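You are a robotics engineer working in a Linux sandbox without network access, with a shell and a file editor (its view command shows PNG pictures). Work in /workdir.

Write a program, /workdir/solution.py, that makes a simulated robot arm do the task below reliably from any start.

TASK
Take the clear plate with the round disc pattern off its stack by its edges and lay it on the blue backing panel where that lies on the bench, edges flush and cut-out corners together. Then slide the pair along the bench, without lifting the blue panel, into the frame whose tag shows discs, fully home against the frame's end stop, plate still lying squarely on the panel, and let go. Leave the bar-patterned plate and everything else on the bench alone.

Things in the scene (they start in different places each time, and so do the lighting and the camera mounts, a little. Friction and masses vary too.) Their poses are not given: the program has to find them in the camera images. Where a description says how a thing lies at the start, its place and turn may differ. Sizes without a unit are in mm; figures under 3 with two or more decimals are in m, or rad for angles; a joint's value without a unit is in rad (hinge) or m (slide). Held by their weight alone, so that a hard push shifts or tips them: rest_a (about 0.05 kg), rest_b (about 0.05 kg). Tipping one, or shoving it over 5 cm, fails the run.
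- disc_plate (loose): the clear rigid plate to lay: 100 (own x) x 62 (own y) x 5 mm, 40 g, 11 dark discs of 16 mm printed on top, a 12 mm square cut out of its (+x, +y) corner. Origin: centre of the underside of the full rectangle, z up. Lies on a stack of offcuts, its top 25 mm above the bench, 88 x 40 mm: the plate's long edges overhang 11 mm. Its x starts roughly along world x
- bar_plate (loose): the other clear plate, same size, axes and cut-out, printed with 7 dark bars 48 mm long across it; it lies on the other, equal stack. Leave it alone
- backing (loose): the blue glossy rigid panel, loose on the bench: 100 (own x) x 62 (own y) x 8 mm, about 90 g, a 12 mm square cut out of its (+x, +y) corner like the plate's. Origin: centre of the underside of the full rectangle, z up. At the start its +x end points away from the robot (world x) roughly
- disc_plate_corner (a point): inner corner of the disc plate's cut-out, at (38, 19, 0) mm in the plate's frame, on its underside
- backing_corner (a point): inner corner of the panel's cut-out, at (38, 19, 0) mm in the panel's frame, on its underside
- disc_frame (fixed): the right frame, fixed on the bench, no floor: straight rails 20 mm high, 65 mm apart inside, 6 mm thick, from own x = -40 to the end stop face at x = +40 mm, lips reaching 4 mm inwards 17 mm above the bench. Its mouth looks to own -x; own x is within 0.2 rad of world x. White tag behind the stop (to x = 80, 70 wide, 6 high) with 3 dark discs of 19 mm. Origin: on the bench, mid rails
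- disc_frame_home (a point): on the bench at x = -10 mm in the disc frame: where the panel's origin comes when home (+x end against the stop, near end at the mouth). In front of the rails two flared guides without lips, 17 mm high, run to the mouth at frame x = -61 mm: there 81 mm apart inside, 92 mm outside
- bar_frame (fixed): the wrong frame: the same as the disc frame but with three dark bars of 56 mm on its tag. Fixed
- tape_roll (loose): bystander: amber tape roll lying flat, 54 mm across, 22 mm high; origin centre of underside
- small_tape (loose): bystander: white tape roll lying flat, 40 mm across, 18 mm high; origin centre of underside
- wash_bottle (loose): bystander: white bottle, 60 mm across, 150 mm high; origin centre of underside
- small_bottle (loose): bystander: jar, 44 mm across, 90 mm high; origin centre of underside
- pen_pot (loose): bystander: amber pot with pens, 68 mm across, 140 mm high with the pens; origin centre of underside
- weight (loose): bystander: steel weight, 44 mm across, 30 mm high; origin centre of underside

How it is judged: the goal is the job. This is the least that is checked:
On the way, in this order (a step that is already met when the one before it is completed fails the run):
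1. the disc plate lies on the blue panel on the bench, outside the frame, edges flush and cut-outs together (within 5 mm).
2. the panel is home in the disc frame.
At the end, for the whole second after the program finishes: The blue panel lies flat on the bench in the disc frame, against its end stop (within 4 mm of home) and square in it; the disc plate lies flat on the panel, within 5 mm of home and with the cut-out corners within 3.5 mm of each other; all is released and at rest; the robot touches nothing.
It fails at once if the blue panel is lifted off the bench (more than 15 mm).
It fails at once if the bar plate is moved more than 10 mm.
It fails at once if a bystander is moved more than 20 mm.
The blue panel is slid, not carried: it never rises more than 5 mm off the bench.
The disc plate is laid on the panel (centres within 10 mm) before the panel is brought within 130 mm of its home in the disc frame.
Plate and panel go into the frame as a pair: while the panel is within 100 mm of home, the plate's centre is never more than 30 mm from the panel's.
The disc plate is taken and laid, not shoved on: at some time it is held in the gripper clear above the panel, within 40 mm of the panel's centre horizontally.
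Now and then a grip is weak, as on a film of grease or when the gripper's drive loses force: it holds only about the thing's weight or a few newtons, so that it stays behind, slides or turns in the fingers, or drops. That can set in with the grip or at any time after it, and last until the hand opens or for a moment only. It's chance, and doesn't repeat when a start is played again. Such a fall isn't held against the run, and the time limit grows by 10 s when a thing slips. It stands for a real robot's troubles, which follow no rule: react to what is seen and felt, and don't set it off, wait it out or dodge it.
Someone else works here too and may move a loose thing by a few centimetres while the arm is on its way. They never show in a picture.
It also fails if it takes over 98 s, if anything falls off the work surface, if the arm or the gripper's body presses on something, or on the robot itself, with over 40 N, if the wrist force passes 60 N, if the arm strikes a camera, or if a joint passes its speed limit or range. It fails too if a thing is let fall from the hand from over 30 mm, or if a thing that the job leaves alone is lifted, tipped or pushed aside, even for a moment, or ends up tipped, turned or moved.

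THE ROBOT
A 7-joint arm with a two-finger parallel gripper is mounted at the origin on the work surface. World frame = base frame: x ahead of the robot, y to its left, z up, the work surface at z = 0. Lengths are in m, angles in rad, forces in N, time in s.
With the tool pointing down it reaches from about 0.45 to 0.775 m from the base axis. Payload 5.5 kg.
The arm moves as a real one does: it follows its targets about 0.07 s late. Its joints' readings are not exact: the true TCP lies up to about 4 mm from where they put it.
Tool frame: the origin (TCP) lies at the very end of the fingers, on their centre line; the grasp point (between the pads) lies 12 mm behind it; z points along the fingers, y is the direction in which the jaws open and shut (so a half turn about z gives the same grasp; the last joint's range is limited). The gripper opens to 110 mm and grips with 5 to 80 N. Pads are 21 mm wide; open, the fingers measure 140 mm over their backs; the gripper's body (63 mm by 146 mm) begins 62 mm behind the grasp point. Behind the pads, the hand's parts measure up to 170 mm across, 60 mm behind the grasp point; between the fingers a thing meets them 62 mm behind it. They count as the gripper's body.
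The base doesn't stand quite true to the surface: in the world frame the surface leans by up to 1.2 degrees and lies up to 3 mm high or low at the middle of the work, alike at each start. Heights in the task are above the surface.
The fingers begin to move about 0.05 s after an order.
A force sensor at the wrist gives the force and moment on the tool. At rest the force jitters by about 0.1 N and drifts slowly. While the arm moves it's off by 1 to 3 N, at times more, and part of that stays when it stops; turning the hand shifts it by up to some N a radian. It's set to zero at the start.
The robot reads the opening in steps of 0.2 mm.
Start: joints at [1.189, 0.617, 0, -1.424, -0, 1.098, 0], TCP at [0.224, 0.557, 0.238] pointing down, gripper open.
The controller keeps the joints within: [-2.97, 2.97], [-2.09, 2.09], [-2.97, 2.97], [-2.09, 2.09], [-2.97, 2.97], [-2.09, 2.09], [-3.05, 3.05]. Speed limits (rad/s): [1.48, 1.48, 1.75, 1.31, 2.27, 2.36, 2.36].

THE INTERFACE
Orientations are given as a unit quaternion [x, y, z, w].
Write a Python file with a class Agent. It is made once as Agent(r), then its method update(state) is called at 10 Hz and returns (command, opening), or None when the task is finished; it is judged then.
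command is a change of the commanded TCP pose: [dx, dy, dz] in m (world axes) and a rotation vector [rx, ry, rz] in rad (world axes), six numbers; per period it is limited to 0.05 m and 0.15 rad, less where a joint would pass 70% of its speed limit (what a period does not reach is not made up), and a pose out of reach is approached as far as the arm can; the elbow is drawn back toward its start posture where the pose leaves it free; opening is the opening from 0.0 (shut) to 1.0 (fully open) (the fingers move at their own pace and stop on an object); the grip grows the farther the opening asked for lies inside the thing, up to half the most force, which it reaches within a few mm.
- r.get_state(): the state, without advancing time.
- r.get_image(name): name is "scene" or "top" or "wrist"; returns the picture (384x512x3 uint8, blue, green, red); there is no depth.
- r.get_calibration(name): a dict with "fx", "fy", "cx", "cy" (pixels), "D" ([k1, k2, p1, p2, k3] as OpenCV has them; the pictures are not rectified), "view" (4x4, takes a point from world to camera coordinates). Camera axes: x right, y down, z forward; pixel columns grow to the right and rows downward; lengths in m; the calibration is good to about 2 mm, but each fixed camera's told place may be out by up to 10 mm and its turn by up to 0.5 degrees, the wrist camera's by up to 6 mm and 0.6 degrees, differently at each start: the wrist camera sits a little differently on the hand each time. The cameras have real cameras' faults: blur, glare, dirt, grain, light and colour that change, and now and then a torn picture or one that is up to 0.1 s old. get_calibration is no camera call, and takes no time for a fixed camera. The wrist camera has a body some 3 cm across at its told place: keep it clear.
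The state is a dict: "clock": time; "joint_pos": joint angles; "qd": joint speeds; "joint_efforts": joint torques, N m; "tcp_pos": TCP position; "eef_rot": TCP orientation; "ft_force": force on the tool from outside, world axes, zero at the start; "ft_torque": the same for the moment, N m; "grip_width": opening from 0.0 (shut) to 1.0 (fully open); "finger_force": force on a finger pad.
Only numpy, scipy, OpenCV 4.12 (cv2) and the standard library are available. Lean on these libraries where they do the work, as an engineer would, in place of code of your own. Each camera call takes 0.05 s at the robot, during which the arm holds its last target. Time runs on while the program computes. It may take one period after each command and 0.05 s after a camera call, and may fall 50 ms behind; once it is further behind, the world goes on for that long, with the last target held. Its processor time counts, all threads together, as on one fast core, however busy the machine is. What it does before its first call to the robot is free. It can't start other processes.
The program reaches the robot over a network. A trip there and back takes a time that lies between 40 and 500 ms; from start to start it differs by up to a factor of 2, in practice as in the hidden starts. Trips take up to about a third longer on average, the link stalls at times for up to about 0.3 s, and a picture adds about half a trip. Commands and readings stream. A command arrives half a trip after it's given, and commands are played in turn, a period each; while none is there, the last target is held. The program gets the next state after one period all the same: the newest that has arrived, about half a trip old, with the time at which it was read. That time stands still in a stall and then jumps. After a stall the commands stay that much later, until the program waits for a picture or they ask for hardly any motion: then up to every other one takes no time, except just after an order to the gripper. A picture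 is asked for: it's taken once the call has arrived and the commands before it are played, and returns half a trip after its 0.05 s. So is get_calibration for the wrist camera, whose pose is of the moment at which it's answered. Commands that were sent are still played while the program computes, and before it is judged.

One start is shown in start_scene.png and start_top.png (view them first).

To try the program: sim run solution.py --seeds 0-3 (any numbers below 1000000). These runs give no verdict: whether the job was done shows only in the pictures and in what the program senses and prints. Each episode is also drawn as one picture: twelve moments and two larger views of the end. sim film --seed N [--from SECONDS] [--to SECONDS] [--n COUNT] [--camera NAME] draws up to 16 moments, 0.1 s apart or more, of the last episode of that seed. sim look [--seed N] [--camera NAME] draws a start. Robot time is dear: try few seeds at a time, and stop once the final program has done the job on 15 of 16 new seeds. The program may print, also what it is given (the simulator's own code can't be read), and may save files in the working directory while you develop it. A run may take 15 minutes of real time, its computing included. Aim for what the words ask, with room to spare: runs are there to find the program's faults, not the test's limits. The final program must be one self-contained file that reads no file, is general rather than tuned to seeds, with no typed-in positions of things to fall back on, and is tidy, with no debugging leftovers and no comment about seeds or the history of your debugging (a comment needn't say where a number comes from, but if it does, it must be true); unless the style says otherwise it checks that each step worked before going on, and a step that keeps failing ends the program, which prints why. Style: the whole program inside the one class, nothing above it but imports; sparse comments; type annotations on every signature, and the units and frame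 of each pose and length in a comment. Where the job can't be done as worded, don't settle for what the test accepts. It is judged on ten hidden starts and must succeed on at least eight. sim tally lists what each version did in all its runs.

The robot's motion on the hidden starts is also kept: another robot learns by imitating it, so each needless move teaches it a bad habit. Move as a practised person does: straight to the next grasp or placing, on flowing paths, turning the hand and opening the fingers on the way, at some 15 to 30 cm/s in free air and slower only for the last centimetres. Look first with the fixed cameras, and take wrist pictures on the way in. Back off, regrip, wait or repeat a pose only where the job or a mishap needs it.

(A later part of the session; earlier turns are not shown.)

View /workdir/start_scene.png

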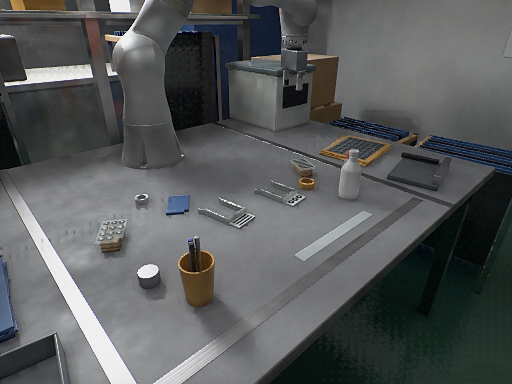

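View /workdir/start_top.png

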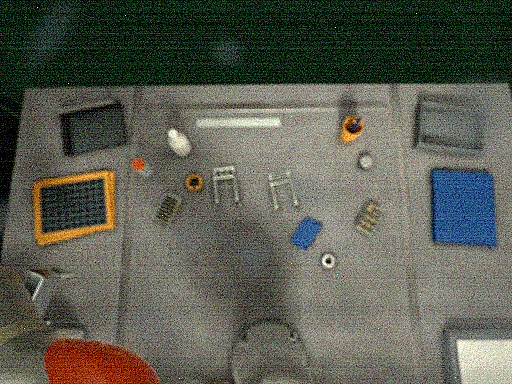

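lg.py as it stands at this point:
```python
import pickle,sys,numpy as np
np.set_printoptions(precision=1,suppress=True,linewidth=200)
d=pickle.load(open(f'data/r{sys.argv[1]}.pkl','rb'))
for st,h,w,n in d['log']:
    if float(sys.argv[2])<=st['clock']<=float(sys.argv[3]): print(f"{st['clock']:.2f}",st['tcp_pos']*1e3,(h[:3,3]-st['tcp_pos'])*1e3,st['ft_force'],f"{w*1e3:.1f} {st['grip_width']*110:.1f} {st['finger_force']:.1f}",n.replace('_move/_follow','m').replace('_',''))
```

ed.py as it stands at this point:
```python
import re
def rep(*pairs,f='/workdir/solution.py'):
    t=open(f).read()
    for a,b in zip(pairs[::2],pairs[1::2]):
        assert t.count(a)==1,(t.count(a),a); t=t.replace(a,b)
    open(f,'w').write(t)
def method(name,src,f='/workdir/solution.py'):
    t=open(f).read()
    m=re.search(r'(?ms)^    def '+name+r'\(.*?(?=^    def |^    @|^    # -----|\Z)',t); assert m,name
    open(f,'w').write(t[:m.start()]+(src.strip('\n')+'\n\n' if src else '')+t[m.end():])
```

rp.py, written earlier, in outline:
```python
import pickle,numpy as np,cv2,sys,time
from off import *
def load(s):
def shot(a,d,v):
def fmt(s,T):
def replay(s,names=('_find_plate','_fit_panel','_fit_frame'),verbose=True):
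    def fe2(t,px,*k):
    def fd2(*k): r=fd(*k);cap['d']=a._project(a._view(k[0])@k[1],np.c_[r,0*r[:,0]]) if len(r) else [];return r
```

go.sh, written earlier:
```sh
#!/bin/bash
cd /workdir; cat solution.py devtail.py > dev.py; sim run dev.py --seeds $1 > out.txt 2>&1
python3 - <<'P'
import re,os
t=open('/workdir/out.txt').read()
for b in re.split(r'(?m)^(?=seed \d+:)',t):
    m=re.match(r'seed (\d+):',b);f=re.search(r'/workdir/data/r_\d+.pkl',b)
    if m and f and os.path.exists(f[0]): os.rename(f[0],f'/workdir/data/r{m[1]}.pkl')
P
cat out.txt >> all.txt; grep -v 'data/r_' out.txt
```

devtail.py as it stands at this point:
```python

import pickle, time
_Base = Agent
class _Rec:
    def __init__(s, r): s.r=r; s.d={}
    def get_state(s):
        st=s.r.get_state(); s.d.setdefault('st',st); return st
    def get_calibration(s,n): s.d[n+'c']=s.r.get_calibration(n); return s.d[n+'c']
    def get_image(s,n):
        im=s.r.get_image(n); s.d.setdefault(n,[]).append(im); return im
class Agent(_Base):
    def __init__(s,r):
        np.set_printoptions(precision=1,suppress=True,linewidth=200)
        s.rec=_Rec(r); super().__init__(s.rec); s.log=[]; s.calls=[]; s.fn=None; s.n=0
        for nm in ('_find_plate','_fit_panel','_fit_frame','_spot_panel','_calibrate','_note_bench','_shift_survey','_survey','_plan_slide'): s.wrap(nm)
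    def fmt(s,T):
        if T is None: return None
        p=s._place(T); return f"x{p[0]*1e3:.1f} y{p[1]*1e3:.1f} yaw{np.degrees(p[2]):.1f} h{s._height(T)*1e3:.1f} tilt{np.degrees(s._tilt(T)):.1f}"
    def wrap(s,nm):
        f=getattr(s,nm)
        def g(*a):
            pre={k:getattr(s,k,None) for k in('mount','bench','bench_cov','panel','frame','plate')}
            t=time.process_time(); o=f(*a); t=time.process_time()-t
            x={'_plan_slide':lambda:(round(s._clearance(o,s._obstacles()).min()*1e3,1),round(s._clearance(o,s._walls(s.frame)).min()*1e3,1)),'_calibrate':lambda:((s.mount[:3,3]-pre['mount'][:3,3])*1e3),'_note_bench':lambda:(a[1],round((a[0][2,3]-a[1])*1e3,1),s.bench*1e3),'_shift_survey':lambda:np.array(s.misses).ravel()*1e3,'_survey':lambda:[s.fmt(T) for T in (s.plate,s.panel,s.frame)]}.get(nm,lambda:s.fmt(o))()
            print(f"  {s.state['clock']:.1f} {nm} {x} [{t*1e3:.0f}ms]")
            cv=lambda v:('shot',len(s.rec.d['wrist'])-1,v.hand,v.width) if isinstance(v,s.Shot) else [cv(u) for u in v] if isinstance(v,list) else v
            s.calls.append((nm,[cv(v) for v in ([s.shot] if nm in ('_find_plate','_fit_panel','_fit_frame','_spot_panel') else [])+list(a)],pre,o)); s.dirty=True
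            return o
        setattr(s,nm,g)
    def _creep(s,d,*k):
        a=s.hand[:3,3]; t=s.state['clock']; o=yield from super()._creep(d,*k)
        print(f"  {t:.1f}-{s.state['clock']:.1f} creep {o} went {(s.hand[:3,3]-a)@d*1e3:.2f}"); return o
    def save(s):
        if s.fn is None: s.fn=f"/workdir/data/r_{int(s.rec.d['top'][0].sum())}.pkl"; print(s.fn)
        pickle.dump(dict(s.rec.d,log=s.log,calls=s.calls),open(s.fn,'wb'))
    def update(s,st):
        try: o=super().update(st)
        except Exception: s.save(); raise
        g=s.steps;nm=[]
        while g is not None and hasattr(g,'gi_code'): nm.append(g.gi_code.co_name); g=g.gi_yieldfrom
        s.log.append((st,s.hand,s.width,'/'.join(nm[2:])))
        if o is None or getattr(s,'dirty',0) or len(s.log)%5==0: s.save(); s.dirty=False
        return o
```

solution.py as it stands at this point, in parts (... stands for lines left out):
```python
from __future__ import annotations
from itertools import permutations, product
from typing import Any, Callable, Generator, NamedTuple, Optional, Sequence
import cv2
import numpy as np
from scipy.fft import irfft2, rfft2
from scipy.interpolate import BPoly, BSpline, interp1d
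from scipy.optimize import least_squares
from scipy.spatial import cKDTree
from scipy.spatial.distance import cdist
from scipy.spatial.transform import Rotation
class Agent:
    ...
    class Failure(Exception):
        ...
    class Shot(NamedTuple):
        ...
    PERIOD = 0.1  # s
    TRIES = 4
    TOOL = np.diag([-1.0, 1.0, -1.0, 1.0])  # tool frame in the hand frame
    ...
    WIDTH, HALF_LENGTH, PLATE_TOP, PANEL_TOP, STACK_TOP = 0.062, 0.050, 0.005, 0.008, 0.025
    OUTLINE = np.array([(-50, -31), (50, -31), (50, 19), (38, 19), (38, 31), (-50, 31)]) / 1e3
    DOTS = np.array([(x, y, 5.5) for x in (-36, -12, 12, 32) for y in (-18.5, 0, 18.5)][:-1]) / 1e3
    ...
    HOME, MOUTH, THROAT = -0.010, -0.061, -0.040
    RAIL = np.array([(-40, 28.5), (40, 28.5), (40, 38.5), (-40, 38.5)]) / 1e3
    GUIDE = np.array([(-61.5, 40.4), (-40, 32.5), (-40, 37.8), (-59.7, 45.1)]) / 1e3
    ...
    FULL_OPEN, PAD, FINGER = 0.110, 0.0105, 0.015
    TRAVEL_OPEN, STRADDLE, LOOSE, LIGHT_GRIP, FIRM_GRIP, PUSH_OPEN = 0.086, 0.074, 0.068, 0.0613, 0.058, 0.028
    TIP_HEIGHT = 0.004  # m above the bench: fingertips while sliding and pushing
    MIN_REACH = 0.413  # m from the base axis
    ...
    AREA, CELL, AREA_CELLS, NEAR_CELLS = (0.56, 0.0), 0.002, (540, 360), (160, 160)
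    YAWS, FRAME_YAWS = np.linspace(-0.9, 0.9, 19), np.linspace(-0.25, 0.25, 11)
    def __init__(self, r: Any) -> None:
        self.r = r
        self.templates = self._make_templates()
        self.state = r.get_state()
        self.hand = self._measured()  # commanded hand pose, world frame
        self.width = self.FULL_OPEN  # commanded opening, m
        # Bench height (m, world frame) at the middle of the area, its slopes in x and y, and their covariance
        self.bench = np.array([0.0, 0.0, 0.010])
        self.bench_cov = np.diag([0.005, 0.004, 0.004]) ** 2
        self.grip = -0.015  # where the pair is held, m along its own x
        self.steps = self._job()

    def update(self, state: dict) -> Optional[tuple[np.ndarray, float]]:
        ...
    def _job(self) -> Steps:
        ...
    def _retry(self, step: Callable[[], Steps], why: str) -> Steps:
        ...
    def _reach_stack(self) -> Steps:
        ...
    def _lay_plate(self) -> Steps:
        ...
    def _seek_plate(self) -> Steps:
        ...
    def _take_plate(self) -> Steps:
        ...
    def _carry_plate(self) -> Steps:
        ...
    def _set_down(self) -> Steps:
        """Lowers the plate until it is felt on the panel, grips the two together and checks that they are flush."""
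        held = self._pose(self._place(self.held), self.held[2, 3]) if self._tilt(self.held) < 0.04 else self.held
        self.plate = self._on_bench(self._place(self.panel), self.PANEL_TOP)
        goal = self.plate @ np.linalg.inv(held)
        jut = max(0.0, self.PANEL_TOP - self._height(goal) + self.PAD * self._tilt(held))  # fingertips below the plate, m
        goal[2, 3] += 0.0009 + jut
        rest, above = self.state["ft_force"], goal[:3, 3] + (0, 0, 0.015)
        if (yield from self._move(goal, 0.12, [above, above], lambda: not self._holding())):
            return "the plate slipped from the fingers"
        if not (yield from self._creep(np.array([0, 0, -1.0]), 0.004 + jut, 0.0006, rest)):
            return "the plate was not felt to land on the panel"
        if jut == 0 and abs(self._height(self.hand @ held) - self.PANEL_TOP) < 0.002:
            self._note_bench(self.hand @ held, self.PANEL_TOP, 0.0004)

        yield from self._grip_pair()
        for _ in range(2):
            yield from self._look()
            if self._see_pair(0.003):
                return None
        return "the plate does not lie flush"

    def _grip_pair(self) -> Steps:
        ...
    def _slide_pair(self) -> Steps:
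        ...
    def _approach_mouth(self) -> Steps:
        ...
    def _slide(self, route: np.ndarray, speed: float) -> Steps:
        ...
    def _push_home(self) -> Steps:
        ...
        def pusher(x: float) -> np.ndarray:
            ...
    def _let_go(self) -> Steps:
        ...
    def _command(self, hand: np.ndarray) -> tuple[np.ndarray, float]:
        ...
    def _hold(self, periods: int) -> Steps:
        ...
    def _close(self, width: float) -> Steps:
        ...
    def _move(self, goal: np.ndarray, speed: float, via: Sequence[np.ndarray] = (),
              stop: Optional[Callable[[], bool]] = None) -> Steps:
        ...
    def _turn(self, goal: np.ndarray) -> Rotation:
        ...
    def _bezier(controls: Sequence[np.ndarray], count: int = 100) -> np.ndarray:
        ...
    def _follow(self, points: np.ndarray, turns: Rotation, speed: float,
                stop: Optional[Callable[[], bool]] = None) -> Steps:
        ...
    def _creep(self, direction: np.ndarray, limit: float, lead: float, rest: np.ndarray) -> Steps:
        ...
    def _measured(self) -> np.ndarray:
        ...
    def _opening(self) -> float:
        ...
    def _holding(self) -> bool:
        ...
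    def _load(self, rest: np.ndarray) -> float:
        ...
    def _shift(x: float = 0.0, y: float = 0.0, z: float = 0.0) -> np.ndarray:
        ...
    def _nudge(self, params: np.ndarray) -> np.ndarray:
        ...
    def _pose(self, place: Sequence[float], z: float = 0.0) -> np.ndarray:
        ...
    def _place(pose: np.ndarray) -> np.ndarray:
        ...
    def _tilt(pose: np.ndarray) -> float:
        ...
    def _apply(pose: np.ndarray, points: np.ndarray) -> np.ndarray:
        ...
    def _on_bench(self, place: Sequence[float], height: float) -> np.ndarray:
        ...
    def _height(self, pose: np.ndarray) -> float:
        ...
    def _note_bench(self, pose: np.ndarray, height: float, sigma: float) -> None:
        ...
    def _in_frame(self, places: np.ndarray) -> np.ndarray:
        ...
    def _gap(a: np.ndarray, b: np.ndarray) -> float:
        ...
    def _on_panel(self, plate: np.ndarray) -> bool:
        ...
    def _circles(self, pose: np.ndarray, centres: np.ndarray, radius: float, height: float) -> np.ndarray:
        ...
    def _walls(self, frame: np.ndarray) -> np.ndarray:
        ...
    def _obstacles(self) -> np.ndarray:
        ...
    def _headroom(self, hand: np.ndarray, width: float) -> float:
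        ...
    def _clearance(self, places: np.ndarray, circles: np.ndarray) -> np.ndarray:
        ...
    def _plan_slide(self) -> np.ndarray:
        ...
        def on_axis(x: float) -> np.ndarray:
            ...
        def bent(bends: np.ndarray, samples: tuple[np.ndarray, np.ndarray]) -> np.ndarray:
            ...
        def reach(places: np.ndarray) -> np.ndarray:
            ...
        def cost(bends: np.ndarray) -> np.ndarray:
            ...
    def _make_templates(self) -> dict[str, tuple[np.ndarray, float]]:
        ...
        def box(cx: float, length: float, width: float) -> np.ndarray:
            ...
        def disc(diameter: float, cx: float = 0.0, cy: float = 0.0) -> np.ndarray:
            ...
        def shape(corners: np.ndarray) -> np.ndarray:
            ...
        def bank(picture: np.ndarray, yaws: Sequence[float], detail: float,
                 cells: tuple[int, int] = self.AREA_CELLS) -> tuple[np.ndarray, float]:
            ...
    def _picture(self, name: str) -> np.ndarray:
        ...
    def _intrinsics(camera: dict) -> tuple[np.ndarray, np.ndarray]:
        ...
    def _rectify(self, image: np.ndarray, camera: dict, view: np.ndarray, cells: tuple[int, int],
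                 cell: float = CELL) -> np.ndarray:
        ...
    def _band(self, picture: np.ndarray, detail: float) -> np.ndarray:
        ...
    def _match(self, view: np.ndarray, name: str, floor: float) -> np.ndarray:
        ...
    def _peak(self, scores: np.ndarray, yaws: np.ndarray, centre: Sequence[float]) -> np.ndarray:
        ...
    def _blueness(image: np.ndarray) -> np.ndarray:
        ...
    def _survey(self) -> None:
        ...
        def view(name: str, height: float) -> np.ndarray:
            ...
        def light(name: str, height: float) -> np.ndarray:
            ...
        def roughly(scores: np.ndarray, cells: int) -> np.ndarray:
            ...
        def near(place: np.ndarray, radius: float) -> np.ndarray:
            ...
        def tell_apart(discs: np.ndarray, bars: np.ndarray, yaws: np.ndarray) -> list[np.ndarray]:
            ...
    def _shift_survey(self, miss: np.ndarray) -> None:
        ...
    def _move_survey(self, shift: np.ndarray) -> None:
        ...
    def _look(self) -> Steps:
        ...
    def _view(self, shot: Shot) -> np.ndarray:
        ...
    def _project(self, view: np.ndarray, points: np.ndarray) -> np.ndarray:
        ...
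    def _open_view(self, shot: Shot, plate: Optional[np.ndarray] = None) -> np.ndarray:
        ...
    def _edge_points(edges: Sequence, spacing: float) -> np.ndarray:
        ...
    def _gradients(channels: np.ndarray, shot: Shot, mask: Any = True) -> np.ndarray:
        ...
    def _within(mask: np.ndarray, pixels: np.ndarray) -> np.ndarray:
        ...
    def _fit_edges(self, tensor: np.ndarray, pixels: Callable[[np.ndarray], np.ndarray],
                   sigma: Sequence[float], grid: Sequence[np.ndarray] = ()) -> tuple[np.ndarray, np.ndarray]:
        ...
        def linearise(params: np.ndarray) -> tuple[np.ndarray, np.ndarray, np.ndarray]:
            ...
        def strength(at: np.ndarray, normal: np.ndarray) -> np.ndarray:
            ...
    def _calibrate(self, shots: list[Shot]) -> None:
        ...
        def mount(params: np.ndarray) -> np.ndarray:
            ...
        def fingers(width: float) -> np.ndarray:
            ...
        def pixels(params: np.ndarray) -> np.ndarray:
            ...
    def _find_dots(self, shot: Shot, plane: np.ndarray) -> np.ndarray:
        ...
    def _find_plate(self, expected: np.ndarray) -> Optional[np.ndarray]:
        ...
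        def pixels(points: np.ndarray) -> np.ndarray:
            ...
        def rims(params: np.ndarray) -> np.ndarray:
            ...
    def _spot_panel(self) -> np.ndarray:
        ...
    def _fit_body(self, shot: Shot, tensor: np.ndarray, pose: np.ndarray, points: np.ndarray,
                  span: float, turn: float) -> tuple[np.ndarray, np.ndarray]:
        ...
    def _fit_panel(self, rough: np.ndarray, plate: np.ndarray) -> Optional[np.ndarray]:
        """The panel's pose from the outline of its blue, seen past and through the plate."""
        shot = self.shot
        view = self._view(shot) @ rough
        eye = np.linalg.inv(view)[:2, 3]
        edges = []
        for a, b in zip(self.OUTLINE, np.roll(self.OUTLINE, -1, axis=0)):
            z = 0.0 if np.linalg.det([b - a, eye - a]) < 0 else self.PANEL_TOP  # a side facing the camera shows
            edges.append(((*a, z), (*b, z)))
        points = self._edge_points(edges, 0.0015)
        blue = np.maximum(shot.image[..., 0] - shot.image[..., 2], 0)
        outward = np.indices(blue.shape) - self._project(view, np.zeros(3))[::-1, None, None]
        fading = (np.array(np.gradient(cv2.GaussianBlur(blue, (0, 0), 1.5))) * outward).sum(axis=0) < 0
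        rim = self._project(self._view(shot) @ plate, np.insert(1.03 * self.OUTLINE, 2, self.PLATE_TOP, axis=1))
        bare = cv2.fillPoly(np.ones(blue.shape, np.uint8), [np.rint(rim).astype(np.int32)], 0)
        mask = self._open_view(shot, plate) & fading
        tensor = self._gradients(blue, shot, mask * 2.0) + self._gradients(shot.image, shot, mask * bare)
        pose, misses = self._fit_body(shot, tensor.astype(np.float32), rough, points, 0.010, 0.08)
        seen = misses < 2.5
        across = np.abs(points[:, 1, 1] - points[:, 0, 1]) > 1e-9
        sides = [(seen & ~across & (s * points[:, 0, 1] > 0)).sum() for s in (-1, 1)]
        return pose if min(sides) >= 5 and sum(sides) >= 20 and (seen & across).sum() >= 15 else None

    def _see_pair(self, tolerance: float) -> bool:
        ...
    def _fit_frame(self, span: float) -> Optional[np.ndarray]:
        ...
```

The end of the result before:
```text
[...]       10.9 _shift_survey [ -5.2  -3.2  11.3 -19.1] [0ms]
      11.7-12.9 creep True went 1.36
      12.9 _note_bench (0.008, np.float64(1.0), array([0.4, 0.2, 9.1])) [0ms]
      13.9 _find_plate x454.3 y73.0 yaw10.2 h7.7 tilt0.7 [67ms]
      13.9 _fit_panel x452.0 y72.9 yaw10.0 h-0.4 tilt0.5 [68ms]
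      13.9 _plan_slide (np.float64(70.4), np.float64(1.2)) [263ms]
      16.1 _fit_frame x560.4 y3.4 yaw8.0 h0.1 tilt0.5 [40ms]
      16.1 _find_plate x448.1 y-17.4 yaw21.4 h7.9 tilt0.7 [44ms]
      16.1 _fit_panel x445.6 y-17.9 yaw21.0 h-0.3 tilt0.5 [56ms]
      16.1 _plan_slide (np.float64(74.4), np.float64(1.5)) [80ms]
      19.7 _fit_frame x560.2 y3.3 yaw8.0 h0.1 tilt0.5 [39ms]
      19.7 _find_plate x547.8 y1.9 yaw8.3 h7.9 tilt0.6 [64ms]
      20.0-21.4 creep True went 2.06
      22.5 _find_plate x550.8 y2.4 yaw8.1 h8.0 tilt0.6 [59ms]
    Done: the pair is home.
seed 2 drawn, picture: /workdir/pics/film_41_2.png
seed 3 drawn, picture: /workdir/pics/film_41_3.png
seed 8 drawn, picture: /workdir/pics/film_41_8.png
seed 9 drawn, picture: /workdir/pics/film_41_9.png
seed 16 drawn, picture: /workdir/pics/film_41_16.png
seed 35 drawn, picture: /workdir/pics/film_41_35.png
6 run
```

```bash
cd /workdir; python3 lg.py 8 4.6 10.6 | cut -c1-130 | awk 'NR<12||NR>26'; python3 lg.py 35 13.9 21.6 | cut -c1-120 | awk 'NR%2'
```

View /workdir/pics/film_41_35.png

```text
4.65 [405.6 342.8  47.1] [  0.    0.5 -16.4] [-2.5  4.3  0.4] 74.0 74.0 0.0 layplate/takeplate/m
4.75 [405.6 343.1  38.5] [ 0.   0.1 -8.7] [-2.4  4.1 -0.9] 74.0 74.0 0.0 layplate/takeplate/m
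4.85 [405.6 343.2  32.9] [ 0.1  0.1 -3. ] [-2.3  4.1  0. ] 58.0 74.0 0.0 layplate/takeplate/close
4.94 [405.6 343.2  30.4] [ 0.1  0.1 -0.6] [-2.7  4.1 -0.2] 58.0 74.0 0.0 layplate/takeplate/close
5.05 [405.6 343.2  29.8] [0. 0. 0.] [-2.9  3.9  0.1] 58.0 66.0 0.0 layplate/takeplate/close
5.15 [405.7 343.2  29.8] [0.  0.  1.5] [-2.6  3.8 -0.2] 58.0 61.1 40.0 layplate/carryplate/m
5.25 [405.7 343.3  29.8] [ 0.1 -0.5  7.3] [-2.7  3.9 -0.2] 58.0 61.1 40.0 layplate/carryplate/m
5.35 [405.6 343.2  30.3] [ 1.  -4.3 15.5] [-2.9  3.8 -0.6] 58.0 61.5 8.5 layplate/carryplate/m
5.43 [405.6 343.1  32.5] [  3.6 -15.1  20.4] [-2.9  3.6 -1.3] 58.0 61.5 7.4 layplate/carryplate/m
5.53 [405.8 341.9  38.8] [  7.7 -32.1  18.1] [-3.3  4.1 -1.9] 58.0 61.5 7.4 layplate/carryplate/m
5.65 [407.6 335.1  48.3] [ 11.2 -48.1  10.4] [-3.5  4.5 -0.6] 58.0 61.5 7.4 layplate/carryplate/m
7.54 [461.7 113.7  36.9] [16.3 13.  -8.7] [-2.4  3.2  0.3] 58.0 61.5 7.4 layplate/setdown/m
7.63 [465.9 117.   35. ] [ 16.8  13.5 -12.8] [-3.2  3.4 -0.7] 58.0 61.5 7.4 layplate/setdown/m
7.74 [473.3 122.9  31.1] [ 10.8   8.6 -15.1] [-2.2  3.6  0.4] 58.0 61.5 7.4 layplate/setdown/m
7.83 [479.3 127.7  26.5] [  4.8   3.8 -14. ] [-2.3  4.   0.6] 58.0 61.5 7.4 layplate/setdown/m
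7.94 [483.3 130.8  20. ] [ 0.9  0.7 -8.3] [-2.2  3.4 -0.7] 58.0 61.5 7.4 layplate/setdown/m
8.03 [484.  131.5  15.1] [ 0.1  0.  -3.4] [-2.5  3.8 -0.9] 58.0 61.5 7.4 layplate/setdown/creep/creep
8.14 [484.1 131.5  12.2] [ 0.1  0.  -0.6] [-2.8  3.5 -0.8] 58.0 61.5 7.4 layplate/setdown/creep/creep
8.24 [484.1 131.5  11.7] [ 0.1  0.  -0.3] [-2.3  3.4 -0.5] 58.0 61.5 7.4 layplate/setdown/creep/creep
8.32 [484.1 131.5  11.6] [ 0.  -0.  -0.6] [-2.4  3.3 -0.6] 58.0 61.5 7.4 layplate/setdown/creep/creep
8.43 [484.1 131.5  11.5] [ 0.   0.  -0.6] [-2.4  3.5 -0.3] 58.0 61.5 7.4 layplate/setdown/creep/creep
8.53 [484.1 131.5  11.2] [ 0.   0.  -0.6] [-2.7  3.5 -0.4] 58.0 61.5 7.4 layplate/setdown/creep/creep
8.63 [484.1 131.5  11. ] [ 0.  -0.  -0.6] [-2.5  3.6 -0.2] 58.0 61.5 7.4 layplate/setdown/creep/creep
8.73 [484.1 131.5  10.8] [ 0.  -0.  -0.6] [-2.6  3.6 -0.2] 58.0 61.5 7.4 layplate/setdown/creep/creep
8.83 [484.1 131.5  10.5] [ 0.   0.  -0.6] [-2.6  3.7 -0.4] 58.0 61.5 7.4 layplate/setdown/creep/creep
8.93 [484.2 131.5  10.3] [-0.  -0.  -0.6] [-2.6  3.5  0.7] 58.0 61.5 7.4 layplate/setdown/creep/creep
9.03 [484.2 131.5  10.2] [-0.  -0.  -0.6] [-2.4  3.8  0.7] 58.0 61.5 7.4 layplate/setdown/creep/creep
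9.14 [484.2 131.5   9.9] [-0.  -0.  -0.6] [-2.4  3.5  0.9] 58.0 61.5 7.4 layplate/setdown/creep/creep
9.23 [484.2 131.6   9.7] [-0.  -0.  -0.6] [-2.6  3.7  0.8] 58.0 61.5 7.4 layplate/setdown/creep/creep
9.34 [484.1 131.6   9.5] [ 0.  -0.  -0.6] [-2.6  3.7  1.3] 58.0 61.5 7.5 layplate/setdown/creep/creep
9.44 [484.2 131.6   9.3] [-0.  -0.  -0.6] [-2.7  3.9  0.4] 58.0 61.5 7.4 layplate/setdown/creep/creep
9.54 [484.1 131.6   9.1] [ 0.  -0.  -0.6] [-2.7  3.8  0.9] 58.0 61.5 7.4 layplate/setdown/creep/creep
9.63 [484.1 131.6   8.9] [ 0.  -0.  -0.6] [-2.6  3.9  1. ] 58.0 61.5 7.4 layplate/setdown/creep/creep
9.72 [484.1 131.6   8.7] [ 0.  -0.  -0.6] [-2.8  3.9  0.8] 58.0 61.5 7.4 layplate/setdown/creep/creep
9.84 [484.1 131.6   8.4] [ 0.  -0.  -0.6] [-2.5  4.1  1.1] 58.0 61.7 7.4 layplate/setdown/creep/creep
9.93 [484.1 131.6   8.3] [ 0.  -0.  -0.6] [-2.6  4.   1. ] 58.0 61.7 7.4 layplate/setdown/creep/creep
10.04 [484.1 131.6   8. ] [ 0.  -0.  -0.6] [-2.8  4.   0.6] 58.0 61.7 7.4 layplate/setdown/creep/creep
10.14 [484.2 131.6   7.8] [-0.  -0.  -0.6] [-2.6  4.   1.1] 58.0 61.7 7.4 layplate/setdown/creep/creep
10.24 [484.1 131.6   7.6] [ 0.  -0.  -0.4] [-2.6  3.9  0.8] 68.0 61.7 7.4 layplate/letgo/hold
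10.34 [484.1 131.6   7.4] [ 0.  -0.  -0.2] [-2.7  3.8  0.7] 68.0 61.7 7.4 layplate/letgo/hold
10.44 [484.1 131.6   7.2] [ 0.  -0.   1.3] [-2.5  3.5  0.1] 68.0 64.5 0.0 layplate/letgo/m
10.53 [484.2 131.5   7.2] [-0.  -0.   6.2] [-2.5  3.6  0. ] 68.0 67.6 0.0 layplate/letgo/m
14.14 [439.2  70.3   5. ] [-4.8  3.5  0. ] [-1.8  0.8 -0.4] 61.3 61.5 13.3 slidepair/approachmouth/slide/follow
14.35 [437.   71.9   5. ] [-18.2   9.3   0.1] [-1.3  0.2 -1.5] 61.3 61.5 13.3 slidepair/approachmouth/slide/follow
14.47 [432.3  75.    5.1] [-23.1  -4.3  -0. ] [-1.5  0.7 -1.7] 61.3 61.5 13.3 slidepair/approachmouth/slide/follow
14.75 [418.8  81.3   5.1] [ -8.3 -39.8  -0.4] [-2.2  1.3  0.4] 61.3 61.5 13.3 slidepair/approachmouth/slide/follow
14.95 [411.3  76.2   5.1] [  1.2 -61.6  -0.5] [-2.2  3.   0.4] 61.3 61.5 13.3 slidepair/approachmouth/slide/follow
15.15 [409.7  51.5   4.8] [  7.4 -61.7  -0.6] [-2.4  2.  -0.4] 61.3 61.5 13.3 slidepair/approachmouth/slide/follow
15.35 [412.   22.9   4.6] [ 17.2 -45.1  -0.4] [-2.6  1.8  0.8] 61.3 61.5 13.3 slidepair/approachmouth/slide/follow
15.55 [415.   -2.4   4.4] [ 18.8 -20.6  -0.2] [-1.1  1.9  1.5] 61.3 61.5 13.3 slidepair/approachmouth/slide/follow
15.75 [425.1 -19.9   4.2] [ 9.3 -2.5 -0. ] [-2.2  0.   0.5] 61.3 61.5 13.3 slidepair/slide/follow
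16.48 [433.9 -22.8   4.2] [6.6 5.1 0.1] [-2.1  0.1  0.1] 61.3 61.5 13.3 slidepair/slide/follow
16.69 [437.8 -19.8   4.2] [12.2  7.   0.1] [-2.5  1.   0.3] 61.3 61.5 13.3 slidepair/slide/follow
16.88 [445.5 -14.8   4.2] [16.4  4.7  0.1] [-2.6  0.1 -0.3] 61.3 61.5 13.3 slidepair/slide/follow
17.09 [457.2 -10.9   4.3] [8.7 1.  0. ] [-2.1  0.8 -0.8] 61.3 61.5 13.3 slidepair/slide/follow
17.29 [465.1  -9.9   4.3] [-0.5 -0.2  0. ] [-1.7  0.7 -1.5] 68.0 61.5 13.3 pushhome/m
17.49 [465.6  -9.9   4.3] [-15.7  -2.2  -0. ] [-1.8  0.9  0.2] 68.0 67.6 0.0 pushhome/m
17.69 [457.7 -11.    4.3] [-30.3  -4.2  -0. ] [-1.1  0.6 -0.5] 68.0 68.0 0.0 pushhome/m
17.89 [435.9 -14.    4.2] [-18.8  -2.6  -0. ] [-2.4  1.2  0.1] 68.0 68.0 0.0 pushhome/m
18.09 [419.9 -16.2   4.2] [-3.7 -0.5 -0. ] [-3.2  1.1 -0.2] 28.0 68.0 0.0 pushhome/hold
18.28 [416.3 -16.7   4.3] [ 1.2  0.2 -0. ] [-2.2  0.7  0.1] 28.0 65.0 0.0 pushhome/m
18.48 [416.4 -16.7   4.2] [14.2  1.9  0. ] [-2.3  0.5 -0.2] 28.0 29.0 0.0 pushhome/m
18.69 [424.  -15.7   4.2] [24.7  3.4  0.1] [-2.9  1.   0.2] 28.0 28.0 0.1 pushhome/m
18.89 [441.3 -13.3   4.3] [25.4  3.5  0. ] [-2.   0.6  0.4] 28.0 28.0 0.1 pushhome/m
19.08 [457.9 -11.    4.3] [24.4  3.4  0. ] [-3.   1.3  0.1] 28.0 28.0 0.1 pushhome/m
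19.29 [476.   -8.4   4.3] [10.5  1.4  0. ] [-1.7  1.1 -0.6] 28.0 28.0 0.1 pushhome/m
19.49 [485.6  -7.1   4.3] [ 1.4  0.2 -0. ] [-1.4  0.5 -0.4] 28.0 28.0 0.1 pushhome/m
19.92 [486.7  -6.9   4.3] [1.6 0.2 0. ] [-2.7  0.9 -0.1] 28.0 28.0 0.1 pushhome/m
20.12 [488.   -6.8   4.3] [0.7 0.1 0. ] [-2.4  0.9 -0.4] 28.0 28.0 0.1 pushhome/creep/creep
20.29 [488.3  -6.7   4.3] [0.8 0.1 0. ] [-2.6  0.8  0. ] 28.0 28.0 0.1 pushhome/creep/creep
20.50 [488.9  -6.6   4.3] [ 0.8  0.1 -0. ] [-2.   0.7 -0.2] 28.0 28.0 0.1 pushhome/creep/creep
20.71 [489.4  -6.6   4.3] [ 0.8  0.1 -0. ] [-2.4  0.9  0. ] 28.0 28.0 0.1 pushhome/creep/creep
20.89 [489.8  -6.5   4.3] [ 0.8  0.1 -0. ] [-2.6  0.8 -0. ] 28.0 28.0 0.2 pushhome/creep/creep
21.11 [490.3  -6.4   4.3] [0.8 0.1 0. ] [-4.2  0.5  1.5] 28.0 28.0 1.2 pushhome/creep/creep
21.32 [490.4  -6.4   4.3] [-0.1 -0.   0. ] [-9.7 -0.5  7.1] 28.0 28.0 3.9 pushhome/creep/creep
21.52 [490.4  -6.4   4.3] [-3.8 -0.6  4.8] [-7.1  0.   4.9] 28.0 28.0 2.6 pushhome/m
```

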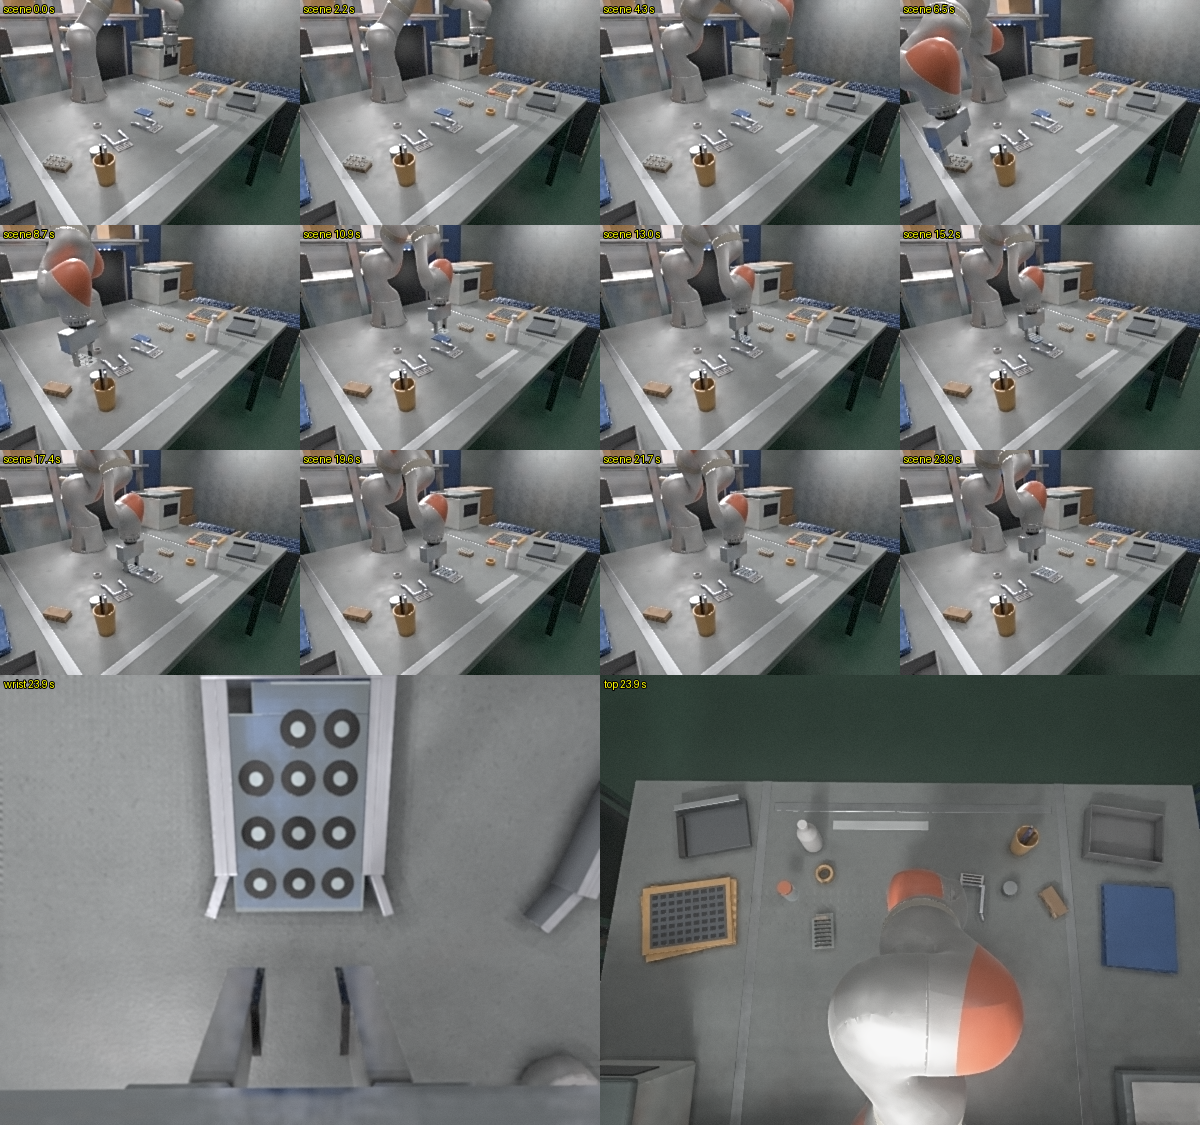

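```bash
cd /workdir; python3 - <<'E'
from ed import *
rep("""        if not (yield from self._creep(np.array([0, 0, -1.0]), 0.004 + jut, 0.0006, rest)):
            return "the plate was not felt to land on the panel"
        if jut == 0 and""","""        # In a weak grip the landing is not felt; the picture below tells all the same.
        felt = yield from self._creep(np.array([0, 0, -1.0]), 0.0025 + jut, 0.0006, rest)
        if felt and jut == 0 and""",
"np.diag([0.005, 0.004, 0.004])","np.diag([0.003, 0.002, 0.002])",
"""        rim = self._project(self._view(shot) @ plate, np.insert(1.03 * self.OUTLINE, 2, self.PLATE_TOP, axis=1))
        bare = cv2.fillPoly(np.ones(blue.shape, np.uint8), [np.rint(rim).astype(np.int32)], 0)
        mask = self._open_view(shot, plate) & fading
        tensor = self._gradients(blue, shot, mask * 2.0) + self._gradients(shot.image, shot, mask * bare)
""","""        mask = np.uint8(self._open_view(shot, plate) & fading)
        if self._on_panel(plate):
            tensor = self._gradients(2 * blue, shot, mask)
        else:  # the plate's rim misleads; where the panel is bare, its brightness gives sharper edges
            rim = self._project(self._view(shot) @ plate, np.insert(self.OUTLINE, 2, self.PLATE_TOP / 2, axis=1))
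            rim = [np.rint(rim).astype(np.int32)]
            mask = cv2.polylines(mask, rim, True, 0, 9)
            tensor = self._gradients(2 * blue, shot, mask) + self._gradients(shot.image, shot, cv2.fillPoly(mask, rim, 0))
""","tensor.astype(np.float32), rough","tensor, rough")
rep("(round(s._clearance(o,s._obstacles()).min()*1e3,1),round(s._clearance(o,s._walls(s.frame)).min()*1e3,1))","np.array([s._clearance(o,s._obstacles()).min(),s._clearance(o,s._walls(s.frame)).min(),s.grip])*1e3",f='devtail.py')
E
python3 rp.py 4 2 3 8 16 35 | grep panel | cut -c1-110
cat > sm.sh <<'E'
grep -E "^seed [0-9]+:|peaks|Done|Stopped|Error|error| s: |None|creep|shift_survey \[.*[0-9.] .*[0-9.] .*[0-9.] " out.txt | sed 's/peaks (forces smoothed over 0.04 s; joint_speed as a share of its limit)//'
E
./go.sh 28,43,10,11,100-103 >/dev/null; bash sm.sh
```

```text
4 _fit_panel x539.0 y-71.2 yaw23.3 h-0.0 tilt0.6 | was x539.2 y-71.1 yaw23.0 h-0.3 tilt0.6 232ms 70
4 _fit_panel x539.0 y-70.5 yaw22.8 h-0.1 tilt0.6 | was x538.1 y-70.5 yaw23.0 h1.7 tilt0.6 107ms 83
4 _fit_panel x556.4 y-174.1 yaw0.1 h-0.2 tilt0.6 | was None 107ms 100
4 _fit_panel x556.4 y-174.2 yaw0.3 h-0.2 tilt0.6 | was None 160ms 110
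4 _fit_panel x556.4 y-174.1 yaw0.2 h-0.2 tilt0.6 | was None 111ms 101
4 _fit_panel x556.6 y-173.7 yaw0.2 h-0.0 tilt0.6 | was x556.0 y-174.3 yaw0.0 h4.3 tilt0.6 67ms 143
4 _fit_panel x559.3 y-174.4 yaw0.4 h-0.3 tilt0.6 | was x558.6 y-173.5 yaw-0.0 h1.8 tilt0.6 124ms 109
2 _fit_panel x441.9 y71.3 yaw-1.6 h-0.0 tilt0.6 | was x441.8 y71.2 yaw-1.5 h-0.0 tilt0.6 130ms 115
2 _fit_panel x440.6 y71.6 yaw-1.9 h-0.1 tilt0.6 | was x440.5 y71.2 yaw-1.1 h-0.2 tilt0.6 162ms 121
2 _fit_panel x574.1 y-160.9 yaw-4.2 h-0.2 tilt0.6 | was x574.1 y-160.8 yaw-4.1 h-0.2 tilt0.6 125ms 142
3 _fit_panel x502.3 y60.9 yaw0.7 h-0.0 tilt0.6 | was x502.4 y61.0 yaw0.6 h-0.0 tilt0.6 93ms 99
3 _fit_panel x502.4 y60.8 yaw1.3 h-0.1 tilt0.5 | was x501.5 y60.8 yaw1.2 h-0.1 tilt0.5 114ms 91
3 _fit_panel x559.8 y109.0 yaw9.2 h-0.1 tilt0.5 | was x558.9 y108.9 yaw9.1 h-0.2 tilt0.5 114ms 85
8 _fit_panel x484.0 y131.4 yaw31.1 h-0.1 tilt0.6 | was x484.0 y131.5 yaw31.1 h-0.1 tilt0.6 85ms 132
8 _fit_panel x483.5 y130.9 yaw31.1 h-0.0 tilt0.6 | was x483.6 y131.0 yaw31.0 h-0.0 tilt0.6 89ms 110
8 _fit_panel x483.7 y130.8 yaw31.8 h-0.1 tilt0.6 | was x483.0 y130.3 yaw31.8 h-0.2 tilt0.6 76ms 112
8 _fit_panel x502.3 y112.8 yaw-4.7 h-0.1 tilt0.6 | was x501.5 y112.9 yaw-4.7 h-0.2 tilt0.6 87ms 118
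16 _fit_panel x450.0 y-123.3 yaw-15.8 h-0.1 tilt0.6 | was x450.0 y-123.2 yaw-15.7 h-0.1 tilt0.6 148ms 116
16 _fit_panel x449.1 y-122.8 yaw-15.9 h-0.1 tilt0.5 | was x449.0 y-122.8 yaw-15.9 h-0.1 tilt0.5 62ms 140
16 _fit_panel x440.7 y107.9 yaw-15.6 h-0.1 tilt0.5 | was x440.5 y108.0 yaw-15.5 h-0.1 tilt0.5 115ms 141
35 _fit_panel x454.5 y73.0 yaw10.1 h-0.1 tilt0.6 | was x454.0 y72.9 yaw10.0 h-0.1 tilt0.6 91ms 110
35 _fit_panel x452.0 y72.8 yaw10.0 h-0.5 tilt0.5 | was x452.0 y72.9 yaw10.0 h-0.4 tilt0.5 130ms 148
35 _fit_panel x445.5 y-18.0 yaw21.1 h-0.3 tilt0.5 | was x445.6 y-17.9 yaw21.0 h-0.3 tilt0.5 123ms 95
seed 28: ran (18.45 s, 0.7 s of it while the program computed)
  : {'wrist_N': 16.14, 'joint_speed': 0.54}
      7.6 _shift_survey [ 9.1 -9.2 -2.2 -2.5] [0ms]
      8.3-9.1 creep True went 0.94
      15.2-16.1 creep True went 1.29
    Done: the pair is home.
seed 43: ran (18.75 s, 0.78 s of it while the program computed)
  : {'wrist_N': 26.29, 'joint_speed': 0.51}
      7.3 _shift_survey [ 2.9 -7.6  2.   3.8] [0ms]
      8.0-9.1 creep True went 1.11
      15.3-16.2 creep True went 1.31
    Done: the pair is home.
seed 10: ran (20.27 s, 0.9 s of it while the program computed)
  : {'wrist_N': 19.31, 'joint_speed': 0.42}
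      8.3 _shift_survey [-1.9 -2.9  5.4  1.4] [0ms]
      9.1-10.0 creep True went 0.81
      16.8-17.8 creep True went 1.18
    Done: the pair is home.
seed 11: ran (19.82 s, 0.96 s of it while the program computed)
  : {'wrist_N': 15.82, 'joint_speed': 0.43}
      8.9 _shift_survey [ 9.9 -3.2  3.1  2.3] [0ms]
      9.6-10.4 creep True went 0.90
      16.7-17.4 creep True went 0.89
    Done: the pair is home.
seed 100: ran (20.03 s, 1.09 s of it while the program computed)
  : {'wrist_N': 16.33, 'joint_speed': 0.41}
      8.7 _shift_survey [ 3.3 11.9  2.   0.4] [0ms]
      9.4-10.3 creep True went 1.06
      16.4-17.5 creep True went 1.35
    Done: the pair is home.
seed 101: ran (22.94 s, 1.08 s of it while the program computed)
  : {'wrist_N': 15.88, 'joint_speed': 0.34}
    8.6 s: the plate slipped from the fingers
      12.2 _shift_survey [-1.7 -4.8  4.1  4.4] [0ms]
      13.0-14.0 creep True went 1.45
      19.7-20.5 creep True went 1.01
    Done: the pair is home.
seed 102: ran (25.47 s, 0.72 s of it while the program computed)
  : {'wrist_N': 19.76, 'joint_speed': 0.38}; upsets: ['backing was moved 26 mm at 6.1 s']
      7.8 _shift_survey [ -5.   -5.2 -18.9   7.8] [0ms]
      8.5-9.3 creep True went 1.06
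    12.3 s: the plate does not lie flush
      14.7 _shift_survey [ -5.   -5.2 -18.9   7.8  -1.3  -0.4] [0ms]
      15.5-16.3 creep True went 0.98
      22.2-23.0 creep True went 0.93
    Done: the pair is home.
seed 103: ran (20.24 s, 1.18 s of it while the program computed)
  : {'wrist_N': 14.45, 'joint_speed': 0.42}; upsets: ['backing was moved 18 mm at 3.6 s']
      8.4 _shift_survey [  1.7 -17.2  -0.4 -18.4] [0ms]
      9.2-10.0 creep True went 1.17
      16.9-17.7 creep True went 1.23
    Done: the pair is home.
```

```bash
cd /workdir; awk '/^seed 101:/,/^seed 103:/' out.txt | cut -c1-110| grep -v data/; python3 - <<'E'
from rp import *
o=[x[0][70:384,130:390] for s in (102,35) for x in replay(s,('_fit_panel',),False)]
sheet([cv2.resize(i,None,fx=1.8,fy=1.8,interpolation=cv2.INTER_NEAREST) for i in o[:5]+o[6:]],4)
E
sim film --seed 101 --from 5 --to 11 --n 12
```

View /workdir/o0.png

```text
seed 101: ran (22.94 s, 1.08 s of it while the program computed)
  peaks (forces smoothed over 0.04 s; joint_speed as a share of its limit): {'wrist_N': 15.88, 'joint_speed': 
  printed:
      0.0 _survey ['x494.6 y-258.3 yaw7.9 h25.0 tilt0.6', 'x454.0 y21.8 yaw18.1 h0.0 tilt0.6', 'x597.4 y20.0 y
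      5.9 _calibrate [ 3.1  0.5 -0.8] [102ms]
      5.9 _find_plate x492.9 y-263.1 yaw8.1 h26.0 tilt0.4 [48ms]
      5.9 _shift_survey [-1.7 -4.8] [0ms]
      5.9 _note_bench (0.025, np.float64(-1.7), array([ 0.9, -0. ,  9.9])) [0ms]
      8.6 _find_plate x492.6 y-262.4 yaw8.4 h24.8 tilt0.4 [50ms]
    8.6 s: the plate slipped from the fingers
      12.2 _find_plate x435.1 y11.5 yaw18.1 h35.4 tilt0.3 [44ms]
      12.2 _spot_panel x456.9 y22.5 yaw17.6 h0.0 tilt0.6 [10ms]
      12.2 _fit_panel x456.4 y21.5 yaw18.6 h-0.1 tilt0.6 [50ms]
      12.2 _shift_survey [-1.7 -4.8  4.1  4.4] [0ms]
      13.0-14.0 creep True went 1.45
      14.0 _note_bench (0.008, np.float64(0.5), array([0.4, 0.1, 9.4])) [0ms]
      15.0 _find_plate x456.5 y21.6 yaw18.7 h7.9 tilt0.4 [72ms]
      15.0 _fit_panel x456.0 y21.5 yaw18.6 h-0.4 tilt0.5 [53ms]
      15.0 _plan_slide [ 90.1   2.4 -15. ] [23ms]
      16.1 _fit_frame x603.9 y21.0 yaw8.0 h0.1 tilt0.5 [43ms]
      16.1 _find_plate x483.4 y6.0 yaw9.8 h8.0 tilt0.3 [44ms]
      16.1 _fit_panel x482.9 y6.1 yaw9.8 h-0.4 tilt0.5 [52ms]
      16.1 _plan_slide [ 93.9   2.4 -15.2] [0ms]
      19.4 _fit_frame x603.7 y20.7 yaw8.1 h0.2 tilt0.5 [48ms]
      19.4 _find_plate x590.6 y19.6 yaw8.3 h7.9 tilt0.4 [84ms]
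      19.7-20.5 creep True went 1.01
      21.6 _find_plate x593.9 y19.9 yaw8.2 h8.0 tilt0.3 [46ms]
    Done: the pair is home.
seed 102: ran (25.47 s, 0.72 s of it while the program computed)
  peaks (forces smoothed over 0.04 s; joint_speed as a share of its limit): {'wrist_N': 19.76, 'joint_speed': 
  printed:
      0.0 _survey ['x426.0 y356.5 yaw-17.3 h25.0 tilt0.6', 'x457.0 y12.4 yaw14.2 h0.0 tilt0.6', 'x578.6 y-77.8
      4.1 _calibrate [-1.2 -0.9  6.7] [55ms]
      4.1 _find_plate x421.0 y351.3 yaw-17.8 h25.8 tilt0.7 [52ms]
      4.1 _shift_survey [-5.  -5.2] [0ms]
      4.1 _note_bench (0.025, np.float64(4.3), array([ 0.7, -0. , 10.1])) [0ms]
      7.8 _find_plate x434.4 y2.9 yaw14.2 h35.3 tilt0.7 [51ms]
      7.8 _spot_panel x426.7 y13.9 yaw15.5 h0.0 tilt0.6 [8ms]
      7.8 _fit_panel x433.1 y15.0 yaw14.1 h-0.0 tilt0.6 [59ms]
      7.8 _shift_survey [ -5.   -5.2 -18.9   7.8] [0ms]
      8.5-9.3 creep True went 1.06
      9.3 _note_bench (0.008, np.float64(0.7), array([ 0.6, -0. , 10.3])) [0ms]
      10.3 _find_plate x433.3 y15.1 yaw14.1 h8.2 tilt0.2 [48ms]
      10.3 _fit_panel x424.5 y12.9 yaw14.3 h-0.2 tilt0.6 [40ms]
      10.6 _find_plate x433.3 y15.1 yaw14.1 h8.2 tilt0.2 [44ms]
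      10.6 _fit_panel x424.7 y13.0 yaw14.3 h-0.2 tilt0.6 [52ms]
      12.3 _find_plate x433.3 y14.8 yaw14.1 h7.9 tilt0.4 [46ms]
      12.3 _spot_panel x426.2 y13.3 yaw14.3 h0.0 tilt0.6 [8ms]
    12.3 s: the plate does not lie flush
      14.7 _find_plate x410.9 y8.9 yaw14.4 h35.5 tilt0.6 [88ms]
      14.7 _spot_panel x427.0 y13.8 yaw14.6 h0.0 tilt0.6 [16ms]
      14.7 _fit_panel x424.9 y12.9 yaw14.2 h0.0 tilt0.6 [99ms]
      14.7 _shift_survey [ -5.   -5.2 -18.9   7.8  -1.3  -0.4] [0ms]
      15.5-16.3 creep True went 0.98
      16.3 _note_bench (0.008, np.float64(0.6), array([ 0.5, -0. , 10.3])) [0ms]
      17.1 _find_plate x425.0 y12.9 yaw14.2 h8.2 tilt0.3 [45ms]
      17.1 _fit_panel x424.5 y12.9 yaw14.3 h-0.2 tilt0.6 [44ms]
      17.1 _plan_slide [9.  1.5 0. ] [72ms]
      18.5 _fit_frame x573.5 y-85.2 yaw5.8 h0.1 tilt0.6 [70ms]
      18.5 _find_plate x456.5 y-91.3 yaw5.3 h8.3 tilt0.2 [80ms]
      18.5 _fit_panel x455.8 y-91.3 yaw5.3 h-0.2 tilt0.6 [56ms]
      18.5 _plan_slide [11.6  1.5 -0.1] [0ms]
      21.9 _fit_frame x573.4 y-85.3 yaw5.8 h0.3 tilt0.6 [35ms]
      21.9 _find_plate x560.2 y-86.0 yaw6.2 h8.3 tilt0.1 [60ms]
      22.2-23.0 creep True went 0.93
      24.1 _find_plate x563.6 y-86.0 yaw5.9 h8.2 tilt0.2 [86ms]
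    Done: the pair is home.
seed 103: ran (20.24 s, 1.18 s of it while the program computed)
picture: /workdir/pics/part_0_101.png
```

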